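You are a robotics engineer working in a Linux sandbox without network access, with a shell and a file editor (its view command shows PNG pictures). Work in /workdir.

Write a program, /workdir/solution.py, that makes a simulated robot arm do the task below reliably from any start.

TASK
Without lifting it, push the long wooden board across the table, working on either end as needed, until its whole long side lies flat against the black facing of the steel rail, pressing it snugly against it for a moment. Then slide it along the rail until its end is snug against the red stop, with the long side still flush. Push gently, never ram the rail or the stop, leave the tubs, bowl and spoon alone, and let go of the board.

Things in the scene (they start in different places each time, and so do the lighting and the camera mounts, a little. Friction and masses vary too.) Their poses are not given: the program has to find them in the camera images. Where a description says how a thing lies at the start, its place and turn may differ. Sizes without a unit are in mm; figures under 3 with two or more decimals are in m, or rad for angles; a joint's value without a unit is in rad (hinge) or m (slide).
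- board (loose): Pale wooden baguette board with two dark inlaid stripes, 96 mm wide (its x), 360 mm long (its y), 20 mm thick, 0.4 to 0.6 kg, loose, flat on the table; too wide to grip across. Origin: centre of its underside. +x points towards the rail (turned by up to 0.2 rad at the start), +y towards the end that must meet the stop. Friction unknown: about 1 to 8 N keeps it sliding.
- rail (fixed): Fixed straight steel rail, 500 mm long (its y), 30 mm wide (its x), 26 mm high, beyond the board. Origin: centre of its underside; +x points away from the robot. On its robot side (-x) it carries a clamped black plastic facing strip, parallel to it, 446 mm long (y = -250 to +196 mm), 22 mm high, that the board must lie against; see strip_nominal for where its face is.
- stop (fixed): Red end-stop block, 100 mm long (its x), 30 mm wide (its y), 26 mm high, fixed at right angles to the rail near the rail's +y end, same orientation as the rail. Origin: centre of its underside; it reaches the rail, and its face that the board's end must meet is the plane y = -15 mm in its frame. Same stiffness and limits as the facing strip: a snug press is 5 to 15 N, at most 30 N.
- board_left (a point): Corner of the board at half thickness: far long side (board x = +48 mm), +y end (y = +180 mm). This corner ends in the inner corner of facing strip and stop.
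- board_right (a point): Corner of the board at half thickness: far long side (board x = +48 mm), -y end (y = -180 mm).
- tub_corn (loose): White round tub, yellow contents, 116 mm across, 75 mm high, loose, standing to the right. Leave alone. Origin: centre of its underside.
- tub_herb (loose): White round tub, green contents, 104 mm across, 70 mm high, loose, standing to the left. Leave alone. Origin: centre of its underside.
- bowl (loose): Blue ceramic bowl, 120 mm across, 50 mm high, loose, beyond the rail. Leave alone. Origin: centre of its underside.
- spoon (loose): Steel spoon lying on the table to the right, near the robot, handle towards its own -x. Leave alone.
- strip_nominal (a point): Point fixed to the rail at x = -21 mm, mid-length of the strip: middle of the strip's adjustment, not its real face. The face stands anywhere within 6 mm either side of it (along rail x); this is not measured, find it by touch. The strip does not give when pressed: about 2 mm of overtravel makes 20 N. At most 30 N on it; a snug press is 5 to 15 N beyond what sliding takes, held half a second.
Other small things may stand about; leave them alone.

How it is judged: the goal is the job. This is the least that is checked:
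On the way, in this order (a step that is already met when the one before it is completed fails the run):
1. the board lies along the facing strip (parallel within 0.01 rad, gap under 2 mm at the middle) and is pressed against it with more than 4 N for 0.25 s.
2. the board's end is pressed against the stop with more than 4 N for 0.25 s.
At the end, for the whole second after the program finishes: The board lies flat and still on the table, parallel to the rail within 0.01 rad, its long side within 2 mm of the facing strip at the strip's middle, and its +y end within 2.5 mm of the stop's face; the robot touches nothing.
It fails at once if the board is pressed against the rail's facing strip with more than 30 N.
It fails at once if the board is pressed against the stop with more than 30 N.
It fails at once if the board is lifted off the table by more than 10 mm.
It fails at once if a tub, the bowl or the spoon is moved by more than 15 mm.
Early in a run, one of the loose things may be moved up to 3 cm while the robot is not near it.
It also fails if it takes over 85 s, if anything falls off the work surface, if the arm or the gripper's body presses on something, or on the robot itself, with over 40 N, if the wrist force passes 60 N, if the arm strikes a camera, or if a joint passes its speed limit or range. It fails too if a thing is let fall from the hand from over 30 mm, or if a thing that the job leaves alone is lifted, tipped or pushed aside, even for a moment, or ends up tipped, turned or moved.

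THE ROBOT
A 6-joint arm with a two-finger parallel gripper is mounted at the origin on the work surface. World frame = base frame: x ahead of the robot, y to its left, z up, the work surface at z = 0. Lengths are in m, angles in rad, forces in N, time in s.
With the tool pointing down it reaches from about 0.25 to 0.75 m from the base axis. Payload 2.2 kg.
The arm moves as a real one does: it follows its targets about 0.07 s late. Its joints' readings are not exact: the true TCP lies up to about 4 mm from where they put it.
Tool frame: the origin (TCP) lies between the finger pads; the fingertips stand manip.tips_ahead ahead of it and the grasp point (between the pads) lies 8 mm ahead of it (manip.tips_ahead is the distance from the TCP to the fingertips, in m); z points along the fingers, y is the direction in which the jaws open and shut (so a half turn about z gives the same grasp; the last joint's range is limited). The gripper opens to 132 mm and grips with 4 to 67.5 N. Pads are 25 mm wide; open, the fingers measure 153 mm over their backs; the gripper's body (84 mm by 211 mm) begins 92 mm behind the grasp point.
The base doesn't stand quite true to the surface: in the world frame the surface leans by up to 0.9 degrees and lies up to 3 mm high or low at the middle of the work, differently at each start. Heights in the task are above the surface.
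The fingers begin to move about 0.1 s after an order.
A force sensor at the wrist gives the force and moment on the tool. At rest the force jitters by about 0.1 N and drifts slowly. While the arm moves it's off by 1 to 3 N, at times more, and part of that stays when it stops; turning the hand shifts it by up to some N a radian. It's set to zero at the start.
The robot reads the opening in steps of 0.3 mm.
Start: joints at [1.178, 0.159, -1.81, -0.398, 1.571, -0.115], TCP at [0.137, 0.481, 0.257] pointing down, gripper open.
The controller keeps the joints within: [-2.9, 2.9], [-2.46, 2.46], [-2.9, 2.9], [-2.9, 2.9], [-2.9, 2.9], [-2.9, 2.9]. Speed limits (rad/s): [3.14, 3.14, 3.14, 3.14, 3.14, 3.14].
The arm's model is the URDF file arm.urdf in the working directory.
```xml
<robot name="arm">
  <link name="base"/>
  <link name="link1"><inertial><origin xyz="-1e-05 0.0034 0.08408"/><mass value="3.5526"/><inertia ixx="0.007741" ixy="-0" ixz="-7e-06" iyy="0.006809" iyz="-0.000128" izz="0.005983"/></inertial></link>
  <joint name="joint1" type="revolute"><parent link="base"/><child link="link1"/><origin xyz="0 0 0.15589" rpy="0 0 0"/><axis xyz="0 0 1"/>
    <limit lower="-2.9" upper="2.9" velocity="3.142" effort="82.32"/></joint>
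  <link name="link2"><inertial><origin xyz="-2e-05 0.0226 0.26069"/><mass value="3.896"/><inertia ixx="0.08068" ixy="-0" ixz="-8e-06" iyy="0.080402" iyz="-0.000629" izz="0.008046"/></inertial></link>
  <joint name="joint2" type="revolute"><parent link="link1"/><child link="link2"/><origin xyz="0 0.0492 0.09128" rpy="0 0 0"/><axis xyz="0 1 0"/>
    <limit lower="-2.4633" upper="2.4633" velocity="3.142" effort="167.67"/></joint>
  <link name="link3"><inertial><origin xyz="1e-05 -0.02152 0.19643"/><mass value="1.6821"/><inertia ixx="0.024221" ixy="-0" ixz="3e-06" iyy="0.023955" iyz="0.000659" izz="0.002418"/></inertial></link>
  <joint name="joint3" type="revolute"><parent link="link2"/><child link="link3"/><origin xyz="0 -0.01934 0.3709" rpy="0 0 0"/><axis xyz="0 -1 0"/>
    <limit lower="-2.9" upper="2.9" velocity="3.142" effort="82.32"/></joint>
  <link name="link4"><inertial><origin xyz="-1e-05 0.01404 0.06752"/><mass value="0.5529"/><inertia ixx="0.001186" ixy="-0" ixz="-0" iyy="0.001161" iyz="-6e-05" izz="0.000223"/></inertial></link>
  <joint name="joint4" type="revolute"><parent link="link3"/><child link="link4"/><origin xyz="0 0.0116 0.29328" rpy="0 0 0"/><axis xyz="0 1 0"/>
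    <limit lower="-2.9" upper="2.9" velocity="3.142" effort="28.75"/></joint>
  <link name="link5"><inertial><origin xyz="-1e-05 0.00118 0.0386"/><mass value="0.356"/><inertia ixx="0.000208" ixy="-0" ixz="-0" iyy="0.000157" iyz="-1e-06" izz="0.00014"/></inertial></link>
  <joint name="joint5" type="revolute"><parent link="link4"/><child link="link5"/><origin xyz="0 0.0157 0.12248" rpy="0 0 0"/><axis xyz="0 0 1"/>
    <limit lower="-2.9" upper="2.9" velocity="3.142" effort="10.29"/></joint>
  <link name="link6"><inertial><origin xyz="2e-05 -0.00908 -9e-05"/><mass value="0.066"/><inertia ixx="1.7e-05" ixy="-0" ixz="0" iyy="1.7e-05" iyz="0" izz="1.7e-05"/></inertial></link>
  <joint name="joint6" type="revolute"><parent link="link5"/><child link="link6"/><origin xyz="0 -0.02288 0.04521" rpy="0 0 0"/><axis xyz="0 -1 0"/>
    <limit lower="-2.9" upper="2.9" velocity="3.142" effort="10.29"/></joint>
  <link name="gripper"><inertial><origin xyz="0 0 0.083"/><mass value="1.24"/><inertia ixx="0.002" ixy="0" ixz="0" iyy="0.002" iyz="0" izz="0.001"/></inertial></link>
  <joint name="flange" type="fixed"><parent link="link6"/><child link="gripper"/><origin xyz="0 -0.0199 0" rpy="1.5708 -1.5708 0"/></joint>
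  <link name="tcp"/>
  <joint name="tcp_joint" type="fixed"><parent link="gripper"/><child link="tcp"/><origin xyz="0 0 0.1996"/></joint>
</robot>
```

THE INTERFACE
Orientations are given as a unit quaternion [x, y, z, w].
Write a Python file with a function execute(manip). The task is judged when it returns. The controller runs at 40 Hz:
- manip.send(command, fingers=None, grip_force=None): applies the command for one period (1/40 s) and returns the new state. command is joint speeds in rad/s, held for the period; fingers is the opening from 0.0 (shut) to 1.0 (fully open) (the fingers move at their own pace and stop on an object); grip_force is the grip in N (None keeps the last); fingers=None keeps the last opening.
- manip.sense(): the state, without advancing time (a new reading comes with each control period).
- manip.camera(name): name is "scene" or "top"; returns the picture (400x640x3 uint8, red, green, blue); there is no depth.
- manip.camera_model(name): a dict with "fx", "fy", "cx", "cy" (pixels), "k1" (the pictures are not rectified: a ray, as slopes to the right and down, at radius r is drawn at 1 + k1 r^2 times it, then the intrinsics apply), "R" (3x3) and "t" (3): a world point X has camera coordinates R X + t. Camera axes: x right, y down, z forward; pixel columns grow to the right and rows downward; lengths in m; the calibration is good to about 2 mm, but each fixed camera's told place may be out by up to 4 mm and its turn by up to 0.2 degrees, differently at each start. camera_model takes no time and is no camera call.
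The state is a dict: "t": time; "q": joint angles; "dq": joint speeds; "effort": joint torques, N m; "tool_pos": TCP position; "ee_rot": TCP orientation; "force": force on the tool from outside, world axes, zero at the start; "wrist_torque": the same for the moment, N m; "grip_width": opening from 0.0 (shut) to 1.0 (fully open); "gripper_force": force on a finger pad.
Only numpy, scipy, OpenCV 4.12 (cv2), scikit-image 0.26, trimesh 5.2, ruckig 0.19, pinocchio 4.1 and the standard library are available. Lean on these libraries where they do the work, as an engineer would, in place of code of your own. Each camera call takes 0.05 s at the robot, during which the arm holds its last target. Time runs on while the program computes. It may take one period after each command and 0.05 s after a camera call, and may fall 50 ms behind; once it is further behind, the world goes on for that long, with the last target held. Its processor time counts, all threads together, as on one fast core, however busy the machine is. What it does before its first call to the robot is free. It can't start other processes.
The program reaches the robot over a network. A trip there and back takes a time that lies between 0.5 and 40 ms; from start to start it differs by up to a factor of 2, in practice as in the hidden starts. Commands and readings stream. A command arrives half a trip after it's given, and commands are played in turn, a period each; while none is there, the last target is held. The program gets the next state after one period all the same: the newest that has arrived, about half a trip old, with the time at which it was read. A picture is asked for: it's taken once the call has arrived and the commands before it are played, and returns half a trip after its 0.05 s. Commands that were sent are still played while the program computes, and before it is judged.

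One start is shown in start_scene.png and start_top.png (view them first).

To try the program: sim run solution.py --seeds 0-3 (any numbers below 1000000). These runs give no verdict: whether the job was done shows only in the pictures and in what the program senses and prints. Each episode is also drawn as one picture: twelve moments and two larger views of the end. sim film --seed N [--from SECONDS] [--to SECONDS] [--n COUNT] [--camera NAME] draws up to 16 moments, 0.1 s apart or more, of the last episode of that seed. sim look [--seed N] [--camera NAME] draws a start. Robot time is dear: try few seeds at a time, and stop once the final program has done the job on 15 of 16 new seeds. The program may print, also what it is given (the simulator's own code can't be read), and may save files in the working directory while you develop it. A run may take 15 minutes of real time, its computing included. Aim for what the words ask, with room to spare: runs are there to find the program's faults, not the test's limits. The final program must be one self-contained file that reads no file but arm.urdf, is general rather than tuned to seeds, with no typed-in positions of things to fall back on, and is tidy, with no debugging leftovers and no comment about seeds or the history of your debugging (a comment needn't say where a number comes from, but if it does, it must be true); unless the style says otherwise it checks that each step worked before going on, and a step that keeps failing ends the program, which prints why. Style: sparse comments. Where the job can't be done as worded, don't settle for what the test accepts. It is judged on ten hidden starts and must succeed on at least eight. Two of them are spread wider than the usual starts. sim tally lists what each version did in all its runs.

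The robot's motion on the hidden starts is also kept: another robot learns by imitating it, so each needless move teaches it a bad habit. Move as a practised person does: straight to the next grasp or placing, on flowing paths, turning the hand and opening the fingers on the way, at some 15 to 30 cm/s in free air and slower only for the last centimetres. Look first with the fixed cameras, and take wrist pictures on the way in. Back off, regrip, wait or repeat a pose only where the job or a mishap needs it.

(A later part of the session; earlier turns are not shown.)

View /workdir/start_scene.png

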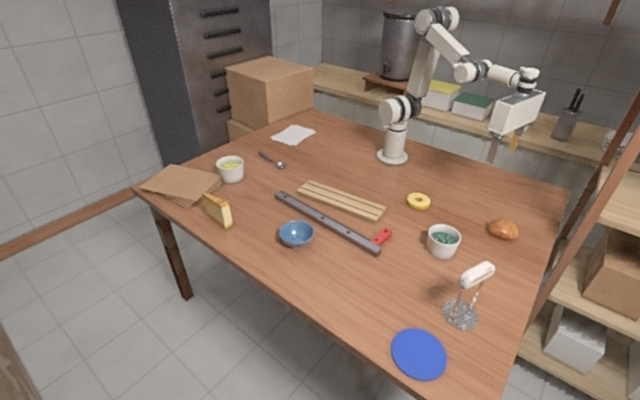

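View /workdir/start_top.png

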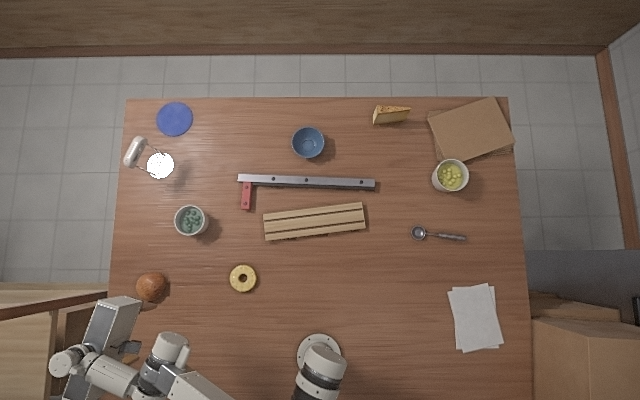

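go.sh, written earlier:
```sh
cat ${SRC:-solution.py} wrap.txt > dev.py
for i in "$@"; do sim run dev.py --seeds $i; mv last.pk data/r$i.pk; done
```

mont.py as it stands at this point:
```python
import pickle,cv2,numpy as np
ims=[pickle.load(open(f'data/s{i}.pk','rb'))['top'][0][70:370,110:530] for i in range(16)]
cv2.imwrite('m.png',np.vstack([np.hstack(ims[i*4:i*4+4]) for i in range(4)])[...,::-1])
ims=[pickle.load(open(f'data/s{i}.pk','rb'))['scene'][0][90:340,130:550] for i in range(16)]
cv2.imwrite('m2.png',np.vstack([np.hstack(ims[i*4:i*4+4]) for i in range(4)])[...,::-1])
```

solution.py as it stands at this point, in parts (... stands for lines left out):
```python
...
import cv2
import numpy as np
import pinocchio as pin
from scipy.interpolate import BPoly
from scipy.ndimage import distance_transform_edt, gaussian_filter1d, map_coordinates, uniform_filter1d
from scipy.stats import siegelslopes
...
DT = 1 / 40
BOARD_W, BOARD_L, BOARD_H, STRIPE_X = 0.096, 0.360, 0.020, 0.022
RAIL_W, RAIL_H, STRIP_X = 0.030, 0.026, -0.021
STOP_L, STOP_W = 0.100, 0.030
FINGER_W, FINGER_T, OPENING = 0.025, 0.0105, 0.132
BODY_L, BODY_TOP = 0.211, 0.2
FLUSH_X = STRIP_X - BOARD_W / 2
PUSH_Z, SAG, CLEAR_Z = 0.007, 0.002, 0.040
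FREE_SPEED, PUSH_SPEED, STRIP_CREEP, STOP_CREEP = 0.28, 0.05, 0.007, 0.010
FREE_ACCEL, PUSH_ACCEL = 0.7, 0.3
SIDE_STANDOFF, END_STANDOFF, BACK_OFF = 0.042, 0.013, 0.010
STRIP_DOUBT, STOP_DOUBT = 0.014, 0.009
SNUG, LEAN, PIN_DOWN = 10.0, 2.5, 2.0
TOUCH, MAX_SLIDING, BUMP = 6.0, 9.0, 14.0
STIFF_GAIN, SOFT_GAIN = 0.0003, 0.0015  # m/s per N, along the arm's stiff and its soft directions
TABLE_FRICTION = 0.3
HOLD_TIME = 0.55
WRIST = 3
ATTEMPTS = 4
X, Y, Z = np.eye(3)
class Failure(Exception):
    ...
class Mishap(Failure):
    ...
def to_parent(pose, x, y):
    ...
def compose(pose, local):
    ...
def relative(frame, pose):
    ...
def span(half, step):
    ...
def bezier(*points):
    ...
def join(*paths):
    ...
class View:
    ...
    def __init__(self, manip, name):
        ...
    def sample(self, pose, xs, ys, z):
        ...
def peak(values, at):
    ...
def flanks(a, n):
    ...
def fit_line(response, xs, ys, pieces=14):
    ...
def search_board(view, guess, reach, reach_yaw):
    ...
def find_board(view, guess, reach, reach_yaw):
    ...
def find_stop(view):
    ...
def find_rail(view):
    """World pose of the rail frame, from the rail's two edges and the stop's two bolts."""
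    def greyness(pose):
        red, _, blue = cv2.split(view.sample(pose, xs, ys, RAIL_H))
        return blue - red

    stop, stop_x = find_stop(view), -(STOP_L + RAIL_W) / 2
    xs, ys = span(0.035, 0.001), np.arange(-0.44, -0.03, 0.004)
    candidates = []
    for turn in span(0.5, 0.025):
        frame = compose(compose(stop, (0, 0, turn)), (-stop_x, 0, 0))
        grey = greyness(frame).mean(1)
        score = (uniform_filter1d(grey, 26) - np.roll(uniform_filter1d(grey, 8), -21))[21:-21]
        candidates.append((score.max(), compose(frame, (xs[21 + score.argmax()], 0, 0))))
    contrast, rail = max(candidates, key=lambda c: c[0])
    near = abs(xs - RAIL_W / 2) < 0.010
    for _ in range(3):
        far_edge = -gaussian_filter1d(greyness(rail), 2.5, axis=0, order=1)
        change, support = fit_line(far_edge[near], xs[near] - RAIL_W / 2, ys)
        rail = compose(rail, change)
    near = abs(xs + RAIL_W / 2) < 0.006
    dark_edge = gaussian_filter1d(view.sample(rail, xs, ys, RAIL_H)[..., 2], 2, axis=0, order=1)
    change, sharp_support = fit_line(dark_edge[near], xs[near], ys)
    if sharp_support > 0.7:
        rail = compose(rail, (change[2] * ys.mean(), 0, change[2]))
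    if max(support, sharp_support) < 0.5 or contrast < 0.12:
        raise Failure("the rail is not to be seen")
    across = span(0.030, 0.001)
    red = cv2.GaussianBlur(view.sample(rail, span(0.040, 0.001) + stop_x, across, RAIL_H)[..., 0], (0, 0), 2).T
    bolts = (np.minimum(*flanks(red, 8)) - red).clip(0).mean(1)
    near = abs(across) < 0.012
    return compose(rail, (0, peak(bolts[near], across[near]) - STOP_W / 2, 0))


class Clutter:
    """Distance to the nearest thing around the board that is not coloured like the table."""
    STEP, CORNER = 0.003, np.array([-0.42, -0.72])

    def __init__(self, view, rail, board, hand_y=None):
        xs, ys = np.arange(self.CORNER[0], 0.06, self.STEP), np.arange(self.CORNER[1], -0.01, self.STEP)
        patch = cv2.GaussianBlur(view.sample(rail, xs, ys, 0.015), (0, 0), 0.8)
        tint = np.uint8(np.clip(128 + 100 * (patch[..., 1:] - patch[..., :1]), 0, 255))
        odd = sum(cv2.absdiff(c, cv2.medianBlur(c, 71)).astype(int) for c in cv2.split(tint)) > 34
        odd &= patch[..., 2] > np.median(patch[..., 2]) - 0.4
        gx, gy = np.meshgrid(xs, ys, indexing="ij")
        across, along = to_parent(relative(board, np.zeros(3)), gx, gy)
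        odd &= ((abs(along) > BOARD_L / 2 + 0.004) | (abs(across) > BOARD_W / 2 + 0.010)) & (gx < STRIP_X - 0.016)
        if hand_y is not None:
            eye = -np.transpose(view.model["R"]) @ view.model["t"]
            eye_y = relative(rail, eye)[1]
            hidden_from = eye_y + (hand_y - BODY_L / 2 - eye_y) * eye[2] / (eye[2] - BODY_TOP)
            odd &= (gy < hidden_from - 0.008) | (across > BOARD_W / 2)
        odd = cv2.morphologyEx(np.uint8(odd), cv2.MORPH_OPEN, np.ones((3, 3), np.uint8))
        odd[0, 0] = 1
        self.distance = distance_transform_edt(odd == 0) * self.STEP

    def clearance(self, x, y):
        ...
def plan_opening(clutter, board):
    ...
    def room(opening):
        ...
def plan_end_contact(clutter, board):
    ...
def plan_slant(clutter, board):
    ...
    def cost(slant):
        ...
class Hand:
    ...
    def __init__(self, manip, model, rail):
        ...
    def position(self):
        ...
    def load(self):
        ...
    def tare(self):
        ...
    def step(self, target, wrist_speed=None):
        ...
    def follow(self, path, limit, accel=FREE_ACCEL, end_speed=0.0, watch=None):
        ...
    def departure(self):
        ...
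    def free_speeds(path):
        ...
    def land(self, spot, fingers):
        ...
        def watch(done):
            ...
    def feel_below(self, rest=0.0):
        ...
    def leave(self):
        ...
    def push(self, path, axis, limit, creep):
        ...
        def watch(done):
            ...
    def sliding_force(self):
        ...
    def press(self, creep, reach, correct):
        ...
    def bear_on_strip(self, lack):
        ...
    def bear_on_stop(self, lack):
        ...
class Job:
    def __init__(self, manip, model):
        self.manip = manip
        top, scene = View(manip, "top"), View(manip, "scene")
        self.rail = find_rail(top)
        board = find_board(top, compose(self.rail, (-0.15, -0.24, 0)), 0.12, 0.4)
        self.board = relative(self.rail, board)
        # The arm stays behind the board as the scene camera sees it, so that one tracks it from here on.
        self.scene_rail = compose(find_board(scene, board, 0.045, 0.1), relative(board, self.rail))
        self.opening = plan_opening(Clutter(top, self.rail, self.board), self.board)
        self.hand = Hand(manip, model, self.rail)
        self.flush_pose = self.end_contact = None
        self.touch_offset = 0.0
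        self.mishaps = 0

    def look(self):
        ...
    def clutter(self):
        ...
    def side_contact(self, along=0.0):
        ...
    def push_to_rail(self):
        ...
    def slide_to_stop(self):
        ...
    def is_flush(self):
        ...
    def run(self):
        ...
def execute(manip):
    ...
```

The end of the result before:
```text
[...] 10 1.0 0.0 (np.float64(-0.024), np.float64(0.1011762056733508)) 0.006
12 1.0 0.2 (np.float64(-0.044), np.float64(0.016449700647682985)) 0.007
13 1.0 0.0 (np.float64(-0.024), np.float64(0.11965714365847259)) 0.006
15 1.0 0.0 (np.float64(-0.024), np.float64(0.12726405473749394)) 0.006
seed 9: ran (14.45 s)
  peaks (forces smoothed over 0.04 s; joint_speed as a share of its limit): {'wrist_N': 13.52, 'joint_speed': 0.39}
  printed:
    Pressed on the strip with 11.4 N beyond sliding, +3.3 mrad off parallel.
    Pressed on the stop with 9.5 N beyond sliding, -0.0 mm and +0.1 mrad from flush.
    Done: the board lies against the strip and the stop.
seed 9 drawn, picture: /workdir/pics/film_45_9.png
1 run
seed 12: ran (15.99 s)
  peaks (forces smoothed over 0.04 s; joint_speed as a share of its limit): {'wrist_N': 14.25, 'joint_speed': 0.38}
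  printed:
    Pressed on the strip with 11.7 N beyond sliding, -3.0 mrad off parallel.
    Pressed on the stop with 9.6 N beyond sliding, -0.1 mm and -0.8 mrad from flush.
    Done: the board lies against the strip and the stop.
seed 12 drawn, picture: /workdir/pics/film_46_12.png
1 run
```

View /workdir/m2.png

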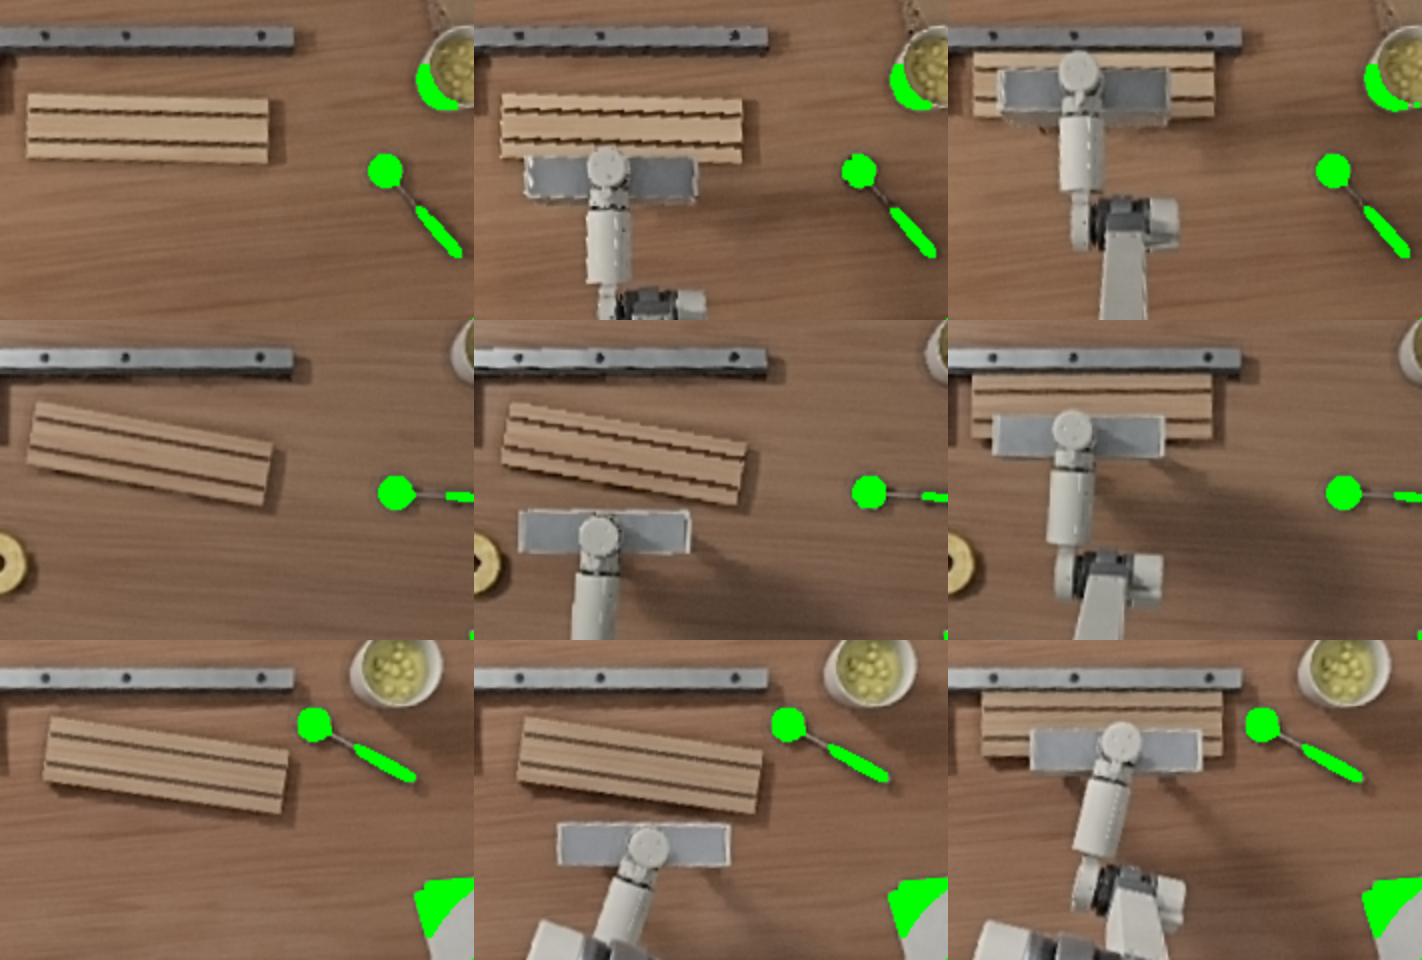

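```bash
cd /workdir; python3 - <<'E'
s=open('solution.py').read()
def rep(a,b):
    global s
    assert s.count(a)==1,a
    s=s.replace(a,b)
rep("np.array([-0.42, -0.72])","np.array([-0.48, -0.72])")
rep("np.arange(self.CORNER[1], -0.01, self.STEP)","np.arange(self.CORNER[1], 0.12, self.STEP)")
rep("def __init__(self, view, rail, board, hand_y=None):","def __init__(self, view, rail, board, hand_y=None, contrast=34):")
rep("cv2.split(tint)) > 34","cv2.split(tint)) > contrast")
rep("plan_opening(Clutter(top, self.rail, self.board)","plan_opening(Clutter(top, self.rail, self.board, contrast=20)")
open('solution.py','w').write(s)
E
python3 - <<'E'
import pickle,numpy as np,cv2,solution as S,time
class M:
    def __init__(s,im,m):s.im,s.m=im,m
    def camera(s,n):return s.im
    def camera_model(s,n):return s.m
o=[]
for i in range(16):
    v=S.View(M(*pickle.load(open(f'data/s{i}.pk','rb'))['top']),'')
    r=S.find_rail(v);rb=S.relative(r,S.find_board(v,S.compose(r,(-.15,-.24,0)),.12,.4))
    c=S.Clutter(v,r,rb,contrast=20);print(S.plan_opening(c,rb),round(S.plan_slant(S.Clutter(v,r,rb,rb[1]),rb),1),end=' | ')
    im=np.clip(np.exp(v.sample(r,np.arange(-.48,.06,.003),np.arange(-.72,.12,.003),.015))-8,0,255).astype('u1');im[c.distance==0]=(0,255,0);o.append(cv2.resize(im[::-1,::-1],None,fx=1.4,fy=1.4))
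cv2.imwrite('m2.png',np.vstack([np.hstack(o[i:i+4]) for i in(0,4,8,12)])[...,::-1])
E
```

View /workdir/m2.png

```text
1.0 0.0 | 1.0 0.0 | 1.0 0.0 | 1.0 0.0 | 1.0 0.0 | 1.0 0.0 | 1.0 0.0 | 1.0 0.0 | 1.0 0.0 | 1.0 0.0 | 1.0 0.0 | 1.0 0.0 | 1.0 0.2 | 1.0 0.0 | 1.0 0.0 | 1.0 0.0 |
```

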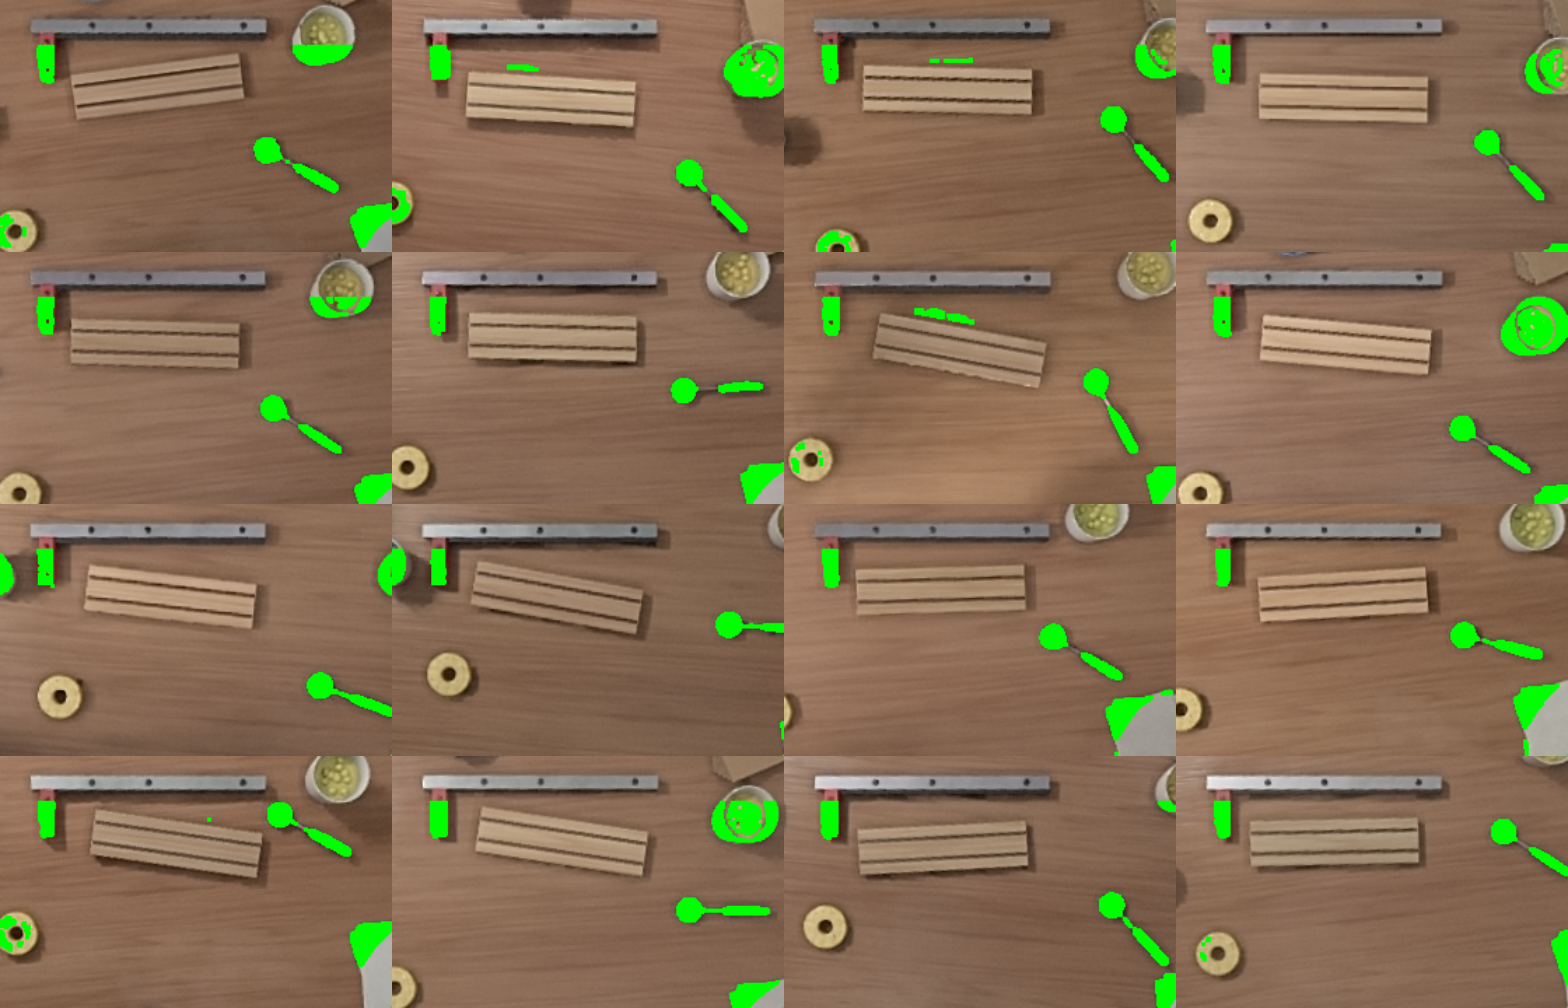

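```bash
cd /workdir; python3 - <<'E'
s=open('solution.py').read()
def rep(a,b):
    global s
    assert s.count(a)==1,a
    s=s.replace(a,b)
rep("hand_y=None, contrast=34):","hand_y=None, pale_too=False):")
rep("cv2.split(tint)) > contrast","cv2.split(tint)) > 34")
rep("contrast=20)","pale_too=True)")
rep("        gx, gy = np.meshgrid","""        if pale_too:
            shade = np.uint8(40 * patch[..., 1])
            odd |= cv2.subtract(shade, cv2.medianBlur(shade, 71)) > 13
        gx, gy = np.meshgrid""")
open('solution.py','w').write(s)
E
python3 - <<'E'
import pickle,numpy as np,cv2,solution as S,time
class M:
    def __init__(s,im,m):s.im,s.m=im,m
    def camera(s,n):return s.im
    def camera_model(s,n):return s.m
for i in range(16):
    v=S.View(M(*pickle.load(open(f'data/s{i}.pk','rb'))['top']),'')
    r=S.find_rail(v);rb=S.relative(r,S.find_board(v,S.compose(r,(-.15,-.24,0)),.12,.4))
    c=S.Clutter(v,r,rb,pale_too=True);dn=S.relative(r,(.262,.25,0))
    print(i,S.plan_opening(c,rb),np.round(dn[:2],2),'clearance at doughnut',round(c.clearance(np.array([dn[0]+.03]),np.array([dn[1]])),3), 'behind board',round(c.clearance(rb[0]-.1,rb[1]+np.array([-.07,.07])),3))
E
python3 -m pyflakes solution.py 2>&1 | head; awk 'length>120' solution.py; md5sum solution.py; sim run solution.py --seeds 100-107
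```

```text
0 1.0 [-0.44  0.07] clearance at doughnut 0.0 behind board 0.141
1 1.0 [-0.38  0.1 ] clearance at doughnut 0.0 behind board 0.209
2 1.0 [-0.48 -0.01] clearance at doughnut 0.0 behind board 0.208
3 1.0 [-0.42  0.03] clearance at doughnut 0.0 behind board 0.216
4 1.0 [-0.46  0.06] clearance at doughnut 0.0 behind board 0.163
5 1.0 [-0.41  0.07] clearance at doughnut 0.0 behind board 0.19
6 1.0 [-0.39  0.05] clearance at doughnut 0.0 behind board 0.201
7 1.0 [-0.46  0.05] clearance at doughnut 0.0 behind board 0.172
8 1.0 [-0.36 -0.02] clearance at doughnut 0.0 behind board 0.16
9 1.0 [-0.31 -0.02] clearance at doughnut 0.0 behind board 0.133
10 1.0 [-0.38  0.13] clearance at doughnut 0.012 behind board 0.147
11 1.0 [-0.38  0.09] clearance at doughnut 0.0 behind board 0.164
12 1.0 [-0.32  0.07] clearance at doughnut 0.0 behind board 0.197
13 1.0 [-0.44  0.09] clearance at doughnut 0.0 behind board 0.183
14 1.0 [-0.31  0.01] clearance at doughnut 0.0 behind board 0.153
15 1.0 [-0.36  0.01] clearance at doughnut 0.0 behind board 0.185
61d0fe77d05e6a763706611ef4a6a733  solution.py
seed 100: ran (15.96 s)
  peaks (forces smoothed over 0.04 s; joint_speed as a share of its limit): {'wrist_N': 14.88, 'joint_speed': 0.25}
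  printed:
    Pressed on the strip with 12.1 N beyond sliding, -2.2 mrad off parallel.
    Pressed on the stop with 9.3 N beyond sliding, +0.0 mm and -0.3 mrad from flush.
    Done: the board lies against the strip and the stop.
seed 101: ran (16.22 s, 0.05 s of it while the program computed)
  peaks (forces smoothed over 0.04 s; joint_speed as a share of its limit): {'wrist_N': 17.8, 'joint_speed': 0.27}
  printed:
    Pressed on the strip with 13.6 N beyond sliding, -3.8 mrad off parallel.
    Pressed on the stop with 9.4 N beyond sliding, +0.1 mm and +1.6 mrad from flush.
    Done: the board lies against the strip and the stop.
seed 102: ran (15.67 s, 0.05 s of it while the program computed)
  peaks (forces smoothed over 0.04 s; joint_speed as a share of its limit): {'wrist_N': 12.62, 'joint_speed': 0.33}
  printed:
    Pressed on the strip with 10.6 N beyond sliding, -3.9 mrad off parallel.
    Pressed on the stop with 9.6 N beyond sliding, +0.3 mm and +1.8 mrad from flush.
    Done: the board lies against the strip and the stop.
seed 103: ran (15.08 s, 0.05 s of it while the program computed)
  peaks (forces smoothed over 0.04 s; joint_speed as a share of its limit): {'wrist_N': 15.47, 'joint_speed': 0.28}
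  printed:
    Pressed on the strip with 12.1 N beyond sliding, -2.4 mrad off parallel.
    Pressed on the stop with 9.5 N beyond sliding, +0.1 mm and +0.2 mrad from flush.
    Done: the board lies against the strip and the stop.
seed 104: ran (17.58 s)
  peaks (forces smoothed over 0.04 s; joint_speed as a share of its limit): {'wrist_N': 14.6, 'joint_speed': 0.23}
  printed:
    Pressed on the strip with 11.9 N beyond sliding, -3.2 mrad off parallel.
    Pressed on the stop with 9.9 N beyond sliding, +0.0 mm and -0.2 mrad from flush.
    Done: the board lies against the strip and the stop.
seed 105: ran (14.64 s)
  peaks (forces smoothed over 0.04 s; joint_speed as a share of its limit): {'wrist_N': 11.63, 'joint_speed': 0.25}
  printed:
    Pressed on the strip with 9.9 N beyond sliding, -1.2 mrad off parallel.
    Pressed on the stop with 9.4 N beyond sliding, -0.0 mm and +0.5 mrad from flush.
    Done: the board lies against the strip and the stop.
seed 106: ran (15.47 s, 0.05 s of it while the program computed)
  peaks (forces smoothed over 0.04 s; joint_speed as a share of its limit): {'wrist_N': 16.41, 'joint_speed': 0.31}
  printed:
    Pressed on the strip with 13.5 N beyond sliding, +2.8 mrad off parallel.
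    Pressed on the stop with 9.6 N beyond sliding, +0.0 mm and -0.3 mrad from flush.
    Done: the board lies against the strip and the stop.
seed 107: ran (16.52 s, 0.05 s of it while the program computed)
  peaks (forces smoothed over 0.04 s; joint_speed as a share of its limit): {'wrist_N': 12.61, 'joint_speed': 0.29}
  printed:
    Pressed on the strip with 10.8 N beyond sliding, -1.4 mrad off parallel.
    Pressed on the stop with 9.5 N beyond sliding, -0.1 mm and -2.4 mrad from flush.
    Done: the board lies against the strip and the stop.
seed 100 drawn, picture: /workdir/pics/film_54_100.png
seed 101 drawn, picture: /workdir/pics/film_54_101.png
seed 102 drawn, picture: /workdir/pics/film_54_102.png
seed 103 drawn, picture: /workdir/pics/film_54_103.png
seed 104 drawn, picture: /workdir/pics/film_54_104.png
seed 105 drawn, picture: /workdir/pics/film_54_105.png
seed 106 drawn, picture: /workdir/pics/film_54_106.png
seed 107 drawn, picture: /workdir/pics/film_54_107.png
8 run
```

```bash
cd /workdir; sim run solution.py --seeds 108-115 | grep -v drawn; python3 - <<'E'
import cv2,glob,numpy as np
o=[];o2=[]
for s in range(100,116):
    im=cv2.imread(glob.glob(f'pics/film_*_{s}.png')[0])
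    o.append(cv2.resize(im[780:990,100:500],None,fx=1.2,fy=1.2,interpolation=cv2.INTER_CUBIC))
    a=im[0:225,0:300].astype(int);b=im[450:675,900:1200].astype(int)
    o2.append(cv2.resize(np.dstack([a[...,1],b[...,1],b[...,1]]).astype('u1')[60:200,40:260],None,fx=2.1,fy=2.1,interpolation=cv2.INTER_CUBIC))
for n,o in(('m.png',o),('m2.png',o2)):cv2.imwrite(n,np.vstack([np.hstack(o[i:i+4]) for i in(0,4,8,12)]))
E
```

View /workdir/m.png

View /workdir/m2.png

```text
seed 108: ran (16.47 s)
  peaks (forces smoothed over 0.04 s; joint_speed as a share of its limit): {'wrist_N': 15.28, 'joint_speed': 0.33}
  printed:
    Pressed on the strip with 11.7 N beyond sliding, -0.6 mrad off parallel.
    Pressed on the stop with 9.8 N beyond sliding, -0.2 mm and -1.9 mrad from flush.
    Done: the board lies against the strip and the stop.
seed 109: ran (15.22 s, 0.05 s of it while the program computed)
  peaks (forces smoothed over 0.04 s; joint_speed as a share of its limit): {'wrist_N': 14.04, 'joint_speed': 0.27}
  printed:
    Pressed on the strip with 11.6 N beyond sliding, +0.3 mrad off parallel.
    Pressed on the stop with 9.4 N beyond sliding, -0.1 mm and -0.9 mrad from flush.
    Done: the board lies against the strip and the stop.
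seed 110: ran (17.0 s)
  peaks (forces smoothed over 0.04 s; joint_speed as a share of its limit): {'wrist_N': 16.25, 'joint_speed': 0.29}
  printed:
    Pressed on the strip with 12.4 N beyond sliding, -5.2 mrad off parallel.
    Pressed on the stop with 9.6 N beyond sliding, +0.1 mm and +1.2 mrad from flush.
    Done: the board lies against the strip and the stop.
seed 111: ran (16.51 s, 0.05 s of it while the program computed)
  peaks (forces smoothed over 0.04 s; joint_speed as a share of its limit): {'wrist_N': 12.86, 'joint_speed': 0.36}
  printed:
    Pressed on the strip with 9.5 N beyond sliding, -0.5 mrad off parallel.
    Pressed on the stop with 9.8 N beyond sliding, +0.1 mm and +0.4 mrad from flush.
    Done: the board lies against the strip and the stop.
seed 112: ran (16.72 s)
  peaks (forces smoothed over 0.04 s; joint_speed as a share of its limit): {'wrist_N': 14.08, 'joint_speed': 0.23}
  printed:
    Pressed on the strip with 11.5 N beyond sliding, +1.5 mrad off parallel.
    Pressed on the stop with 9.7 N beyond sliding, +0.1 mm and +0.1 mrad from flush.
    Done: the board lies against the strip and the stop.
seed 113: ran (15.63 s, 0.05 s of it while the program computed)
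  peaks (forces smoothed over 0.04 s; joint_speed as a share of its limit): {'wrist_N': 13.72, 'joint_speed': 0.32}
  printed:
    Pressed on the strip with 10.8 N beyond sliding, -1.5 mrad off parallel.
    Pressed on the stop with 9.9 N beyond sliding, -0.1 mm and +0.7 mrad from flush.
    Done: the board lies against the strip and the stop.
seed 114: ran (17.72 s, 0.05 s of it while the program computed)
  peaks (forces smoothed over 0.04 s; joint_speed as a share of its limit): {'wrist_N': 17.34, 'joint_speed': 0.31}
  printed:
    Pressed on the strip with 12.3 N beyond sliding, -0.7 mrad off parallel.
    Pressed on the stop with 10.1 N beyond sliding, -0.0 mm and -0.6 mrad from flush.
    Done: the board lies against the strip and the stop.
seed 115: ran (17.84 s, 0.05 s of it while the program computed)
  peaks (forces smoothed over 0.04 s; joint_speed as a share of its limit): {'wrist_N': 12.29, 'joint_speed': 0.37}
  printed:
    Pressed on the strip with 10.5 N beyond sliding, -1.2 mrad off parallel.
    Pressed on the stop with 9.5 N beyond sliding, +0.1 mm and -0.4 mrad from flush.
    Done: the board lies against the strip and the stop.
8 run
```

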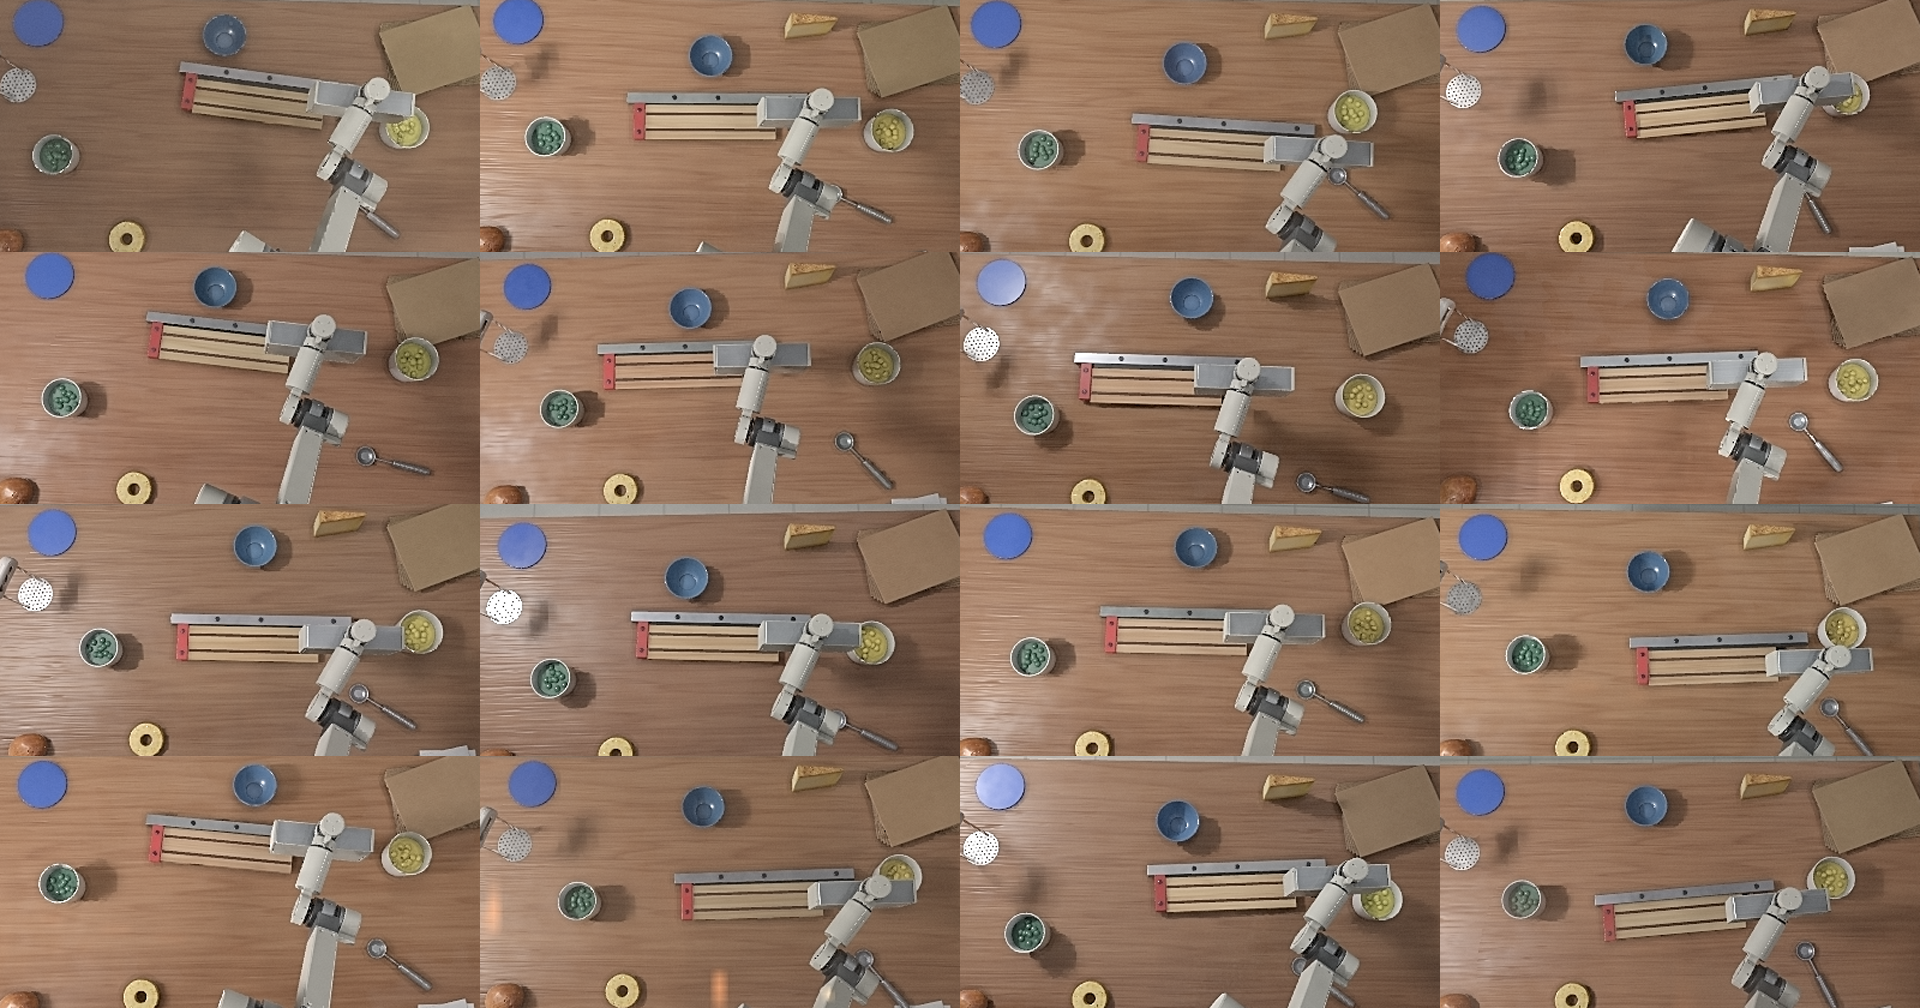

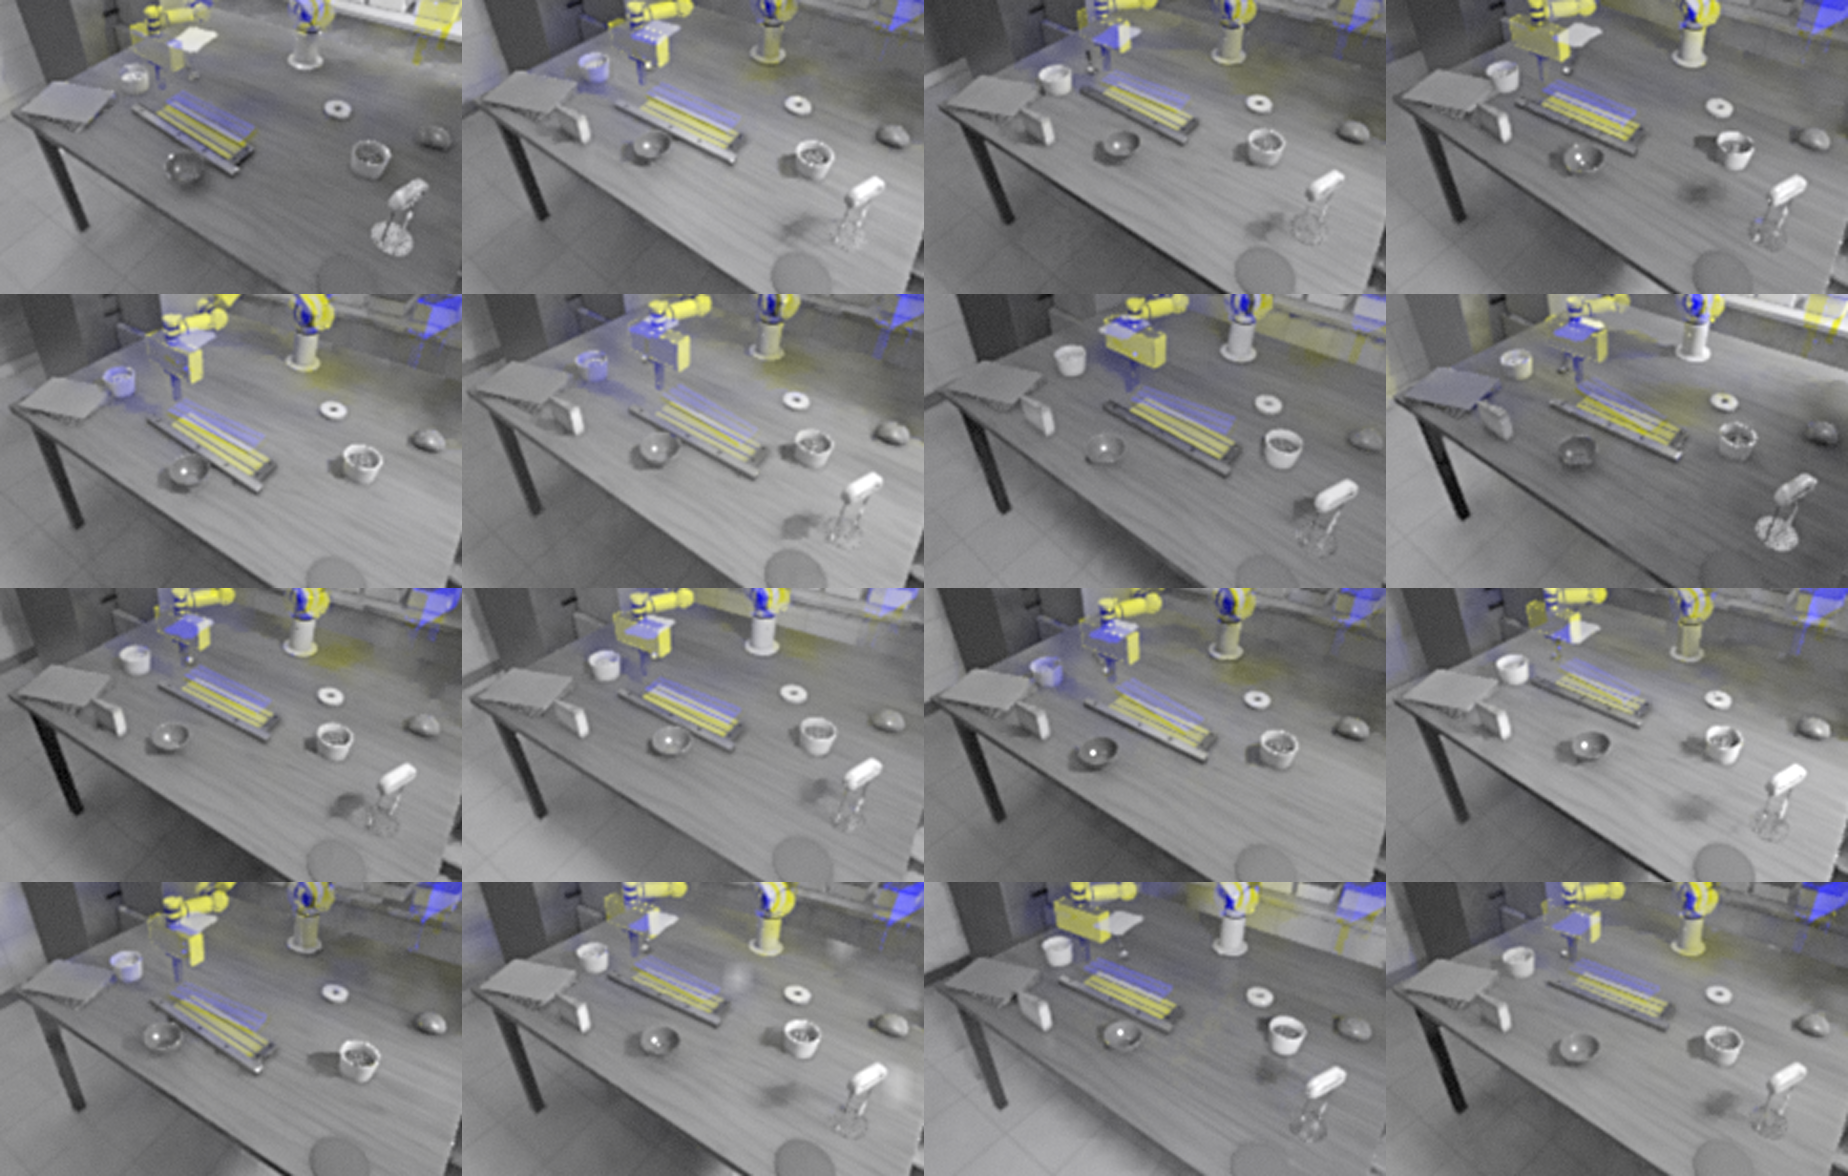

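```bash
cd /workdir; sim film --seed 102 --n 8 --camera top | tee f.txt; cp $(grep -o '/workdir/[^ ]*png' f.txt) m.png; sim tally | tail -8; md5sum solution.py; grep -n -i -e seed -e debug solution.py; mkdir -p dev; mv fa.py fb.py fc.py dev.py probe.py grab.py mont.py rect.py vis.py tv.py z.py ev.py pl.py stress.py go.sh wrap.txt f.txt m2.png data dev/; ls
```

View /workdir/m.png

```text
picture: /workdir/pics/part_0_102.png
version 9, dev.py: 1 runs, on seeds 3; peak wrist force 16 N, highest fall 0 mm, largest shift of a thing to be left alone 0 mm
version 10, dev.py: 1 runs, on seeds 5; peak wrist force 13 N, highest fall 0 mm, largest shift of a thing to be left alone 0 mm
version 11, probe.py: 6 runs, on seeds 1,4,7-8,11,13; peak wrist force 28 N, highest fall 0 mm, largest shift of a thing to be left alone 0 mm
version 12, dev.py: 1 runs, on seeds 4; peak wrist force 53 N, highest fall 0 mm, largest shift of a thing to be left alone 0 mm
version 13, dev.py: 1 runs, on seeds 4; peak wrist force 24 N, highest fall 0 mm, largest shift of a thing to be left alone 0 mm
version 14, dev.py: 1 runs, on seeds 9; peak wrist force 14 N, highest fall 0 mm, largest shift of a thing to be left alone 0 mm
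version 15, dev.py: 1 runs, on seeds 12; peak wrist force 14 N, highest fall 0 mm, largest shift of a thing to be left alone 0 mm
version 16, solution.py as it stands: 16 runs, on seeds 100-115; peak wrist force 18 N, highest fall 0 mm, largest shift of a thing to be left alone 0 mm
61d0fe77d05e6a763706611ef4a6a733  solution.py
arm.urdf
dev
m.png
pics
solution.py
start_scene.png
start_top.png
```

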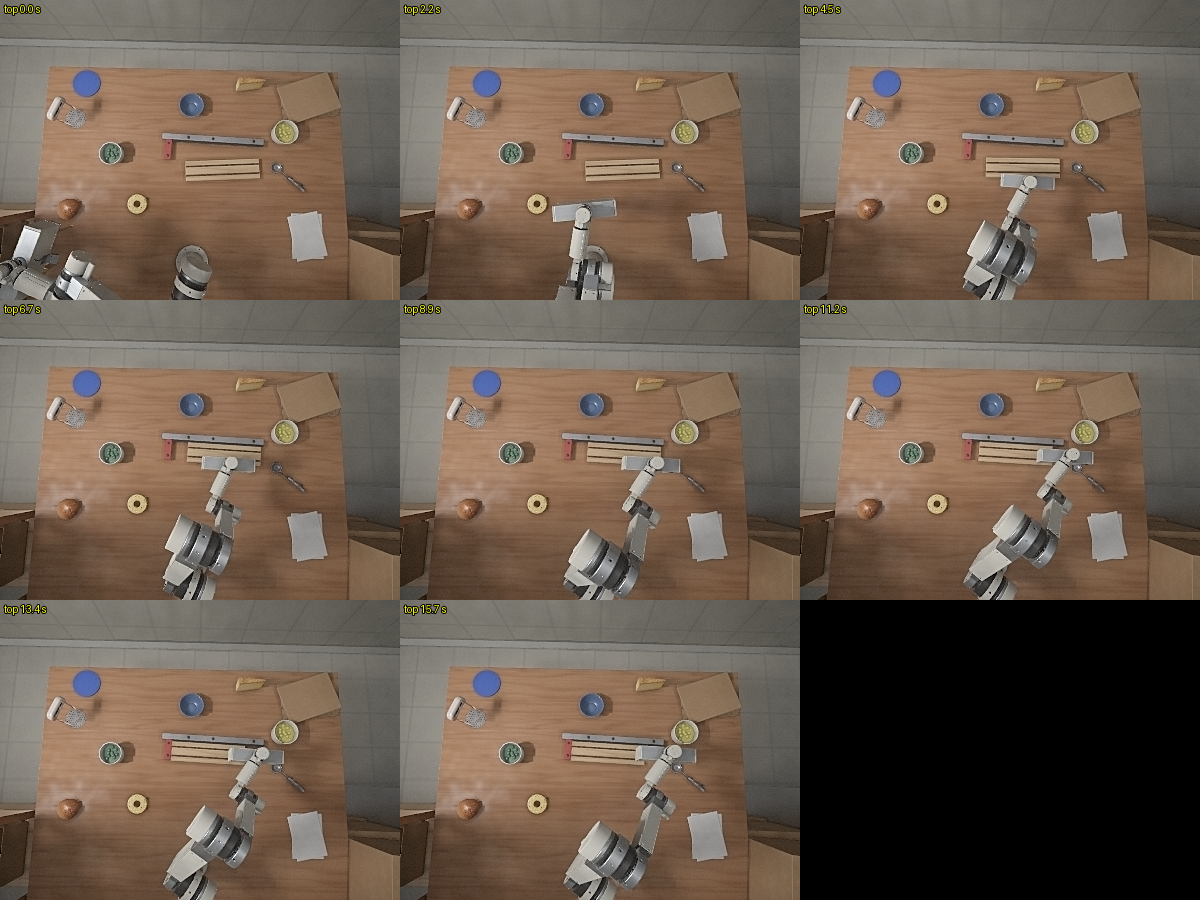

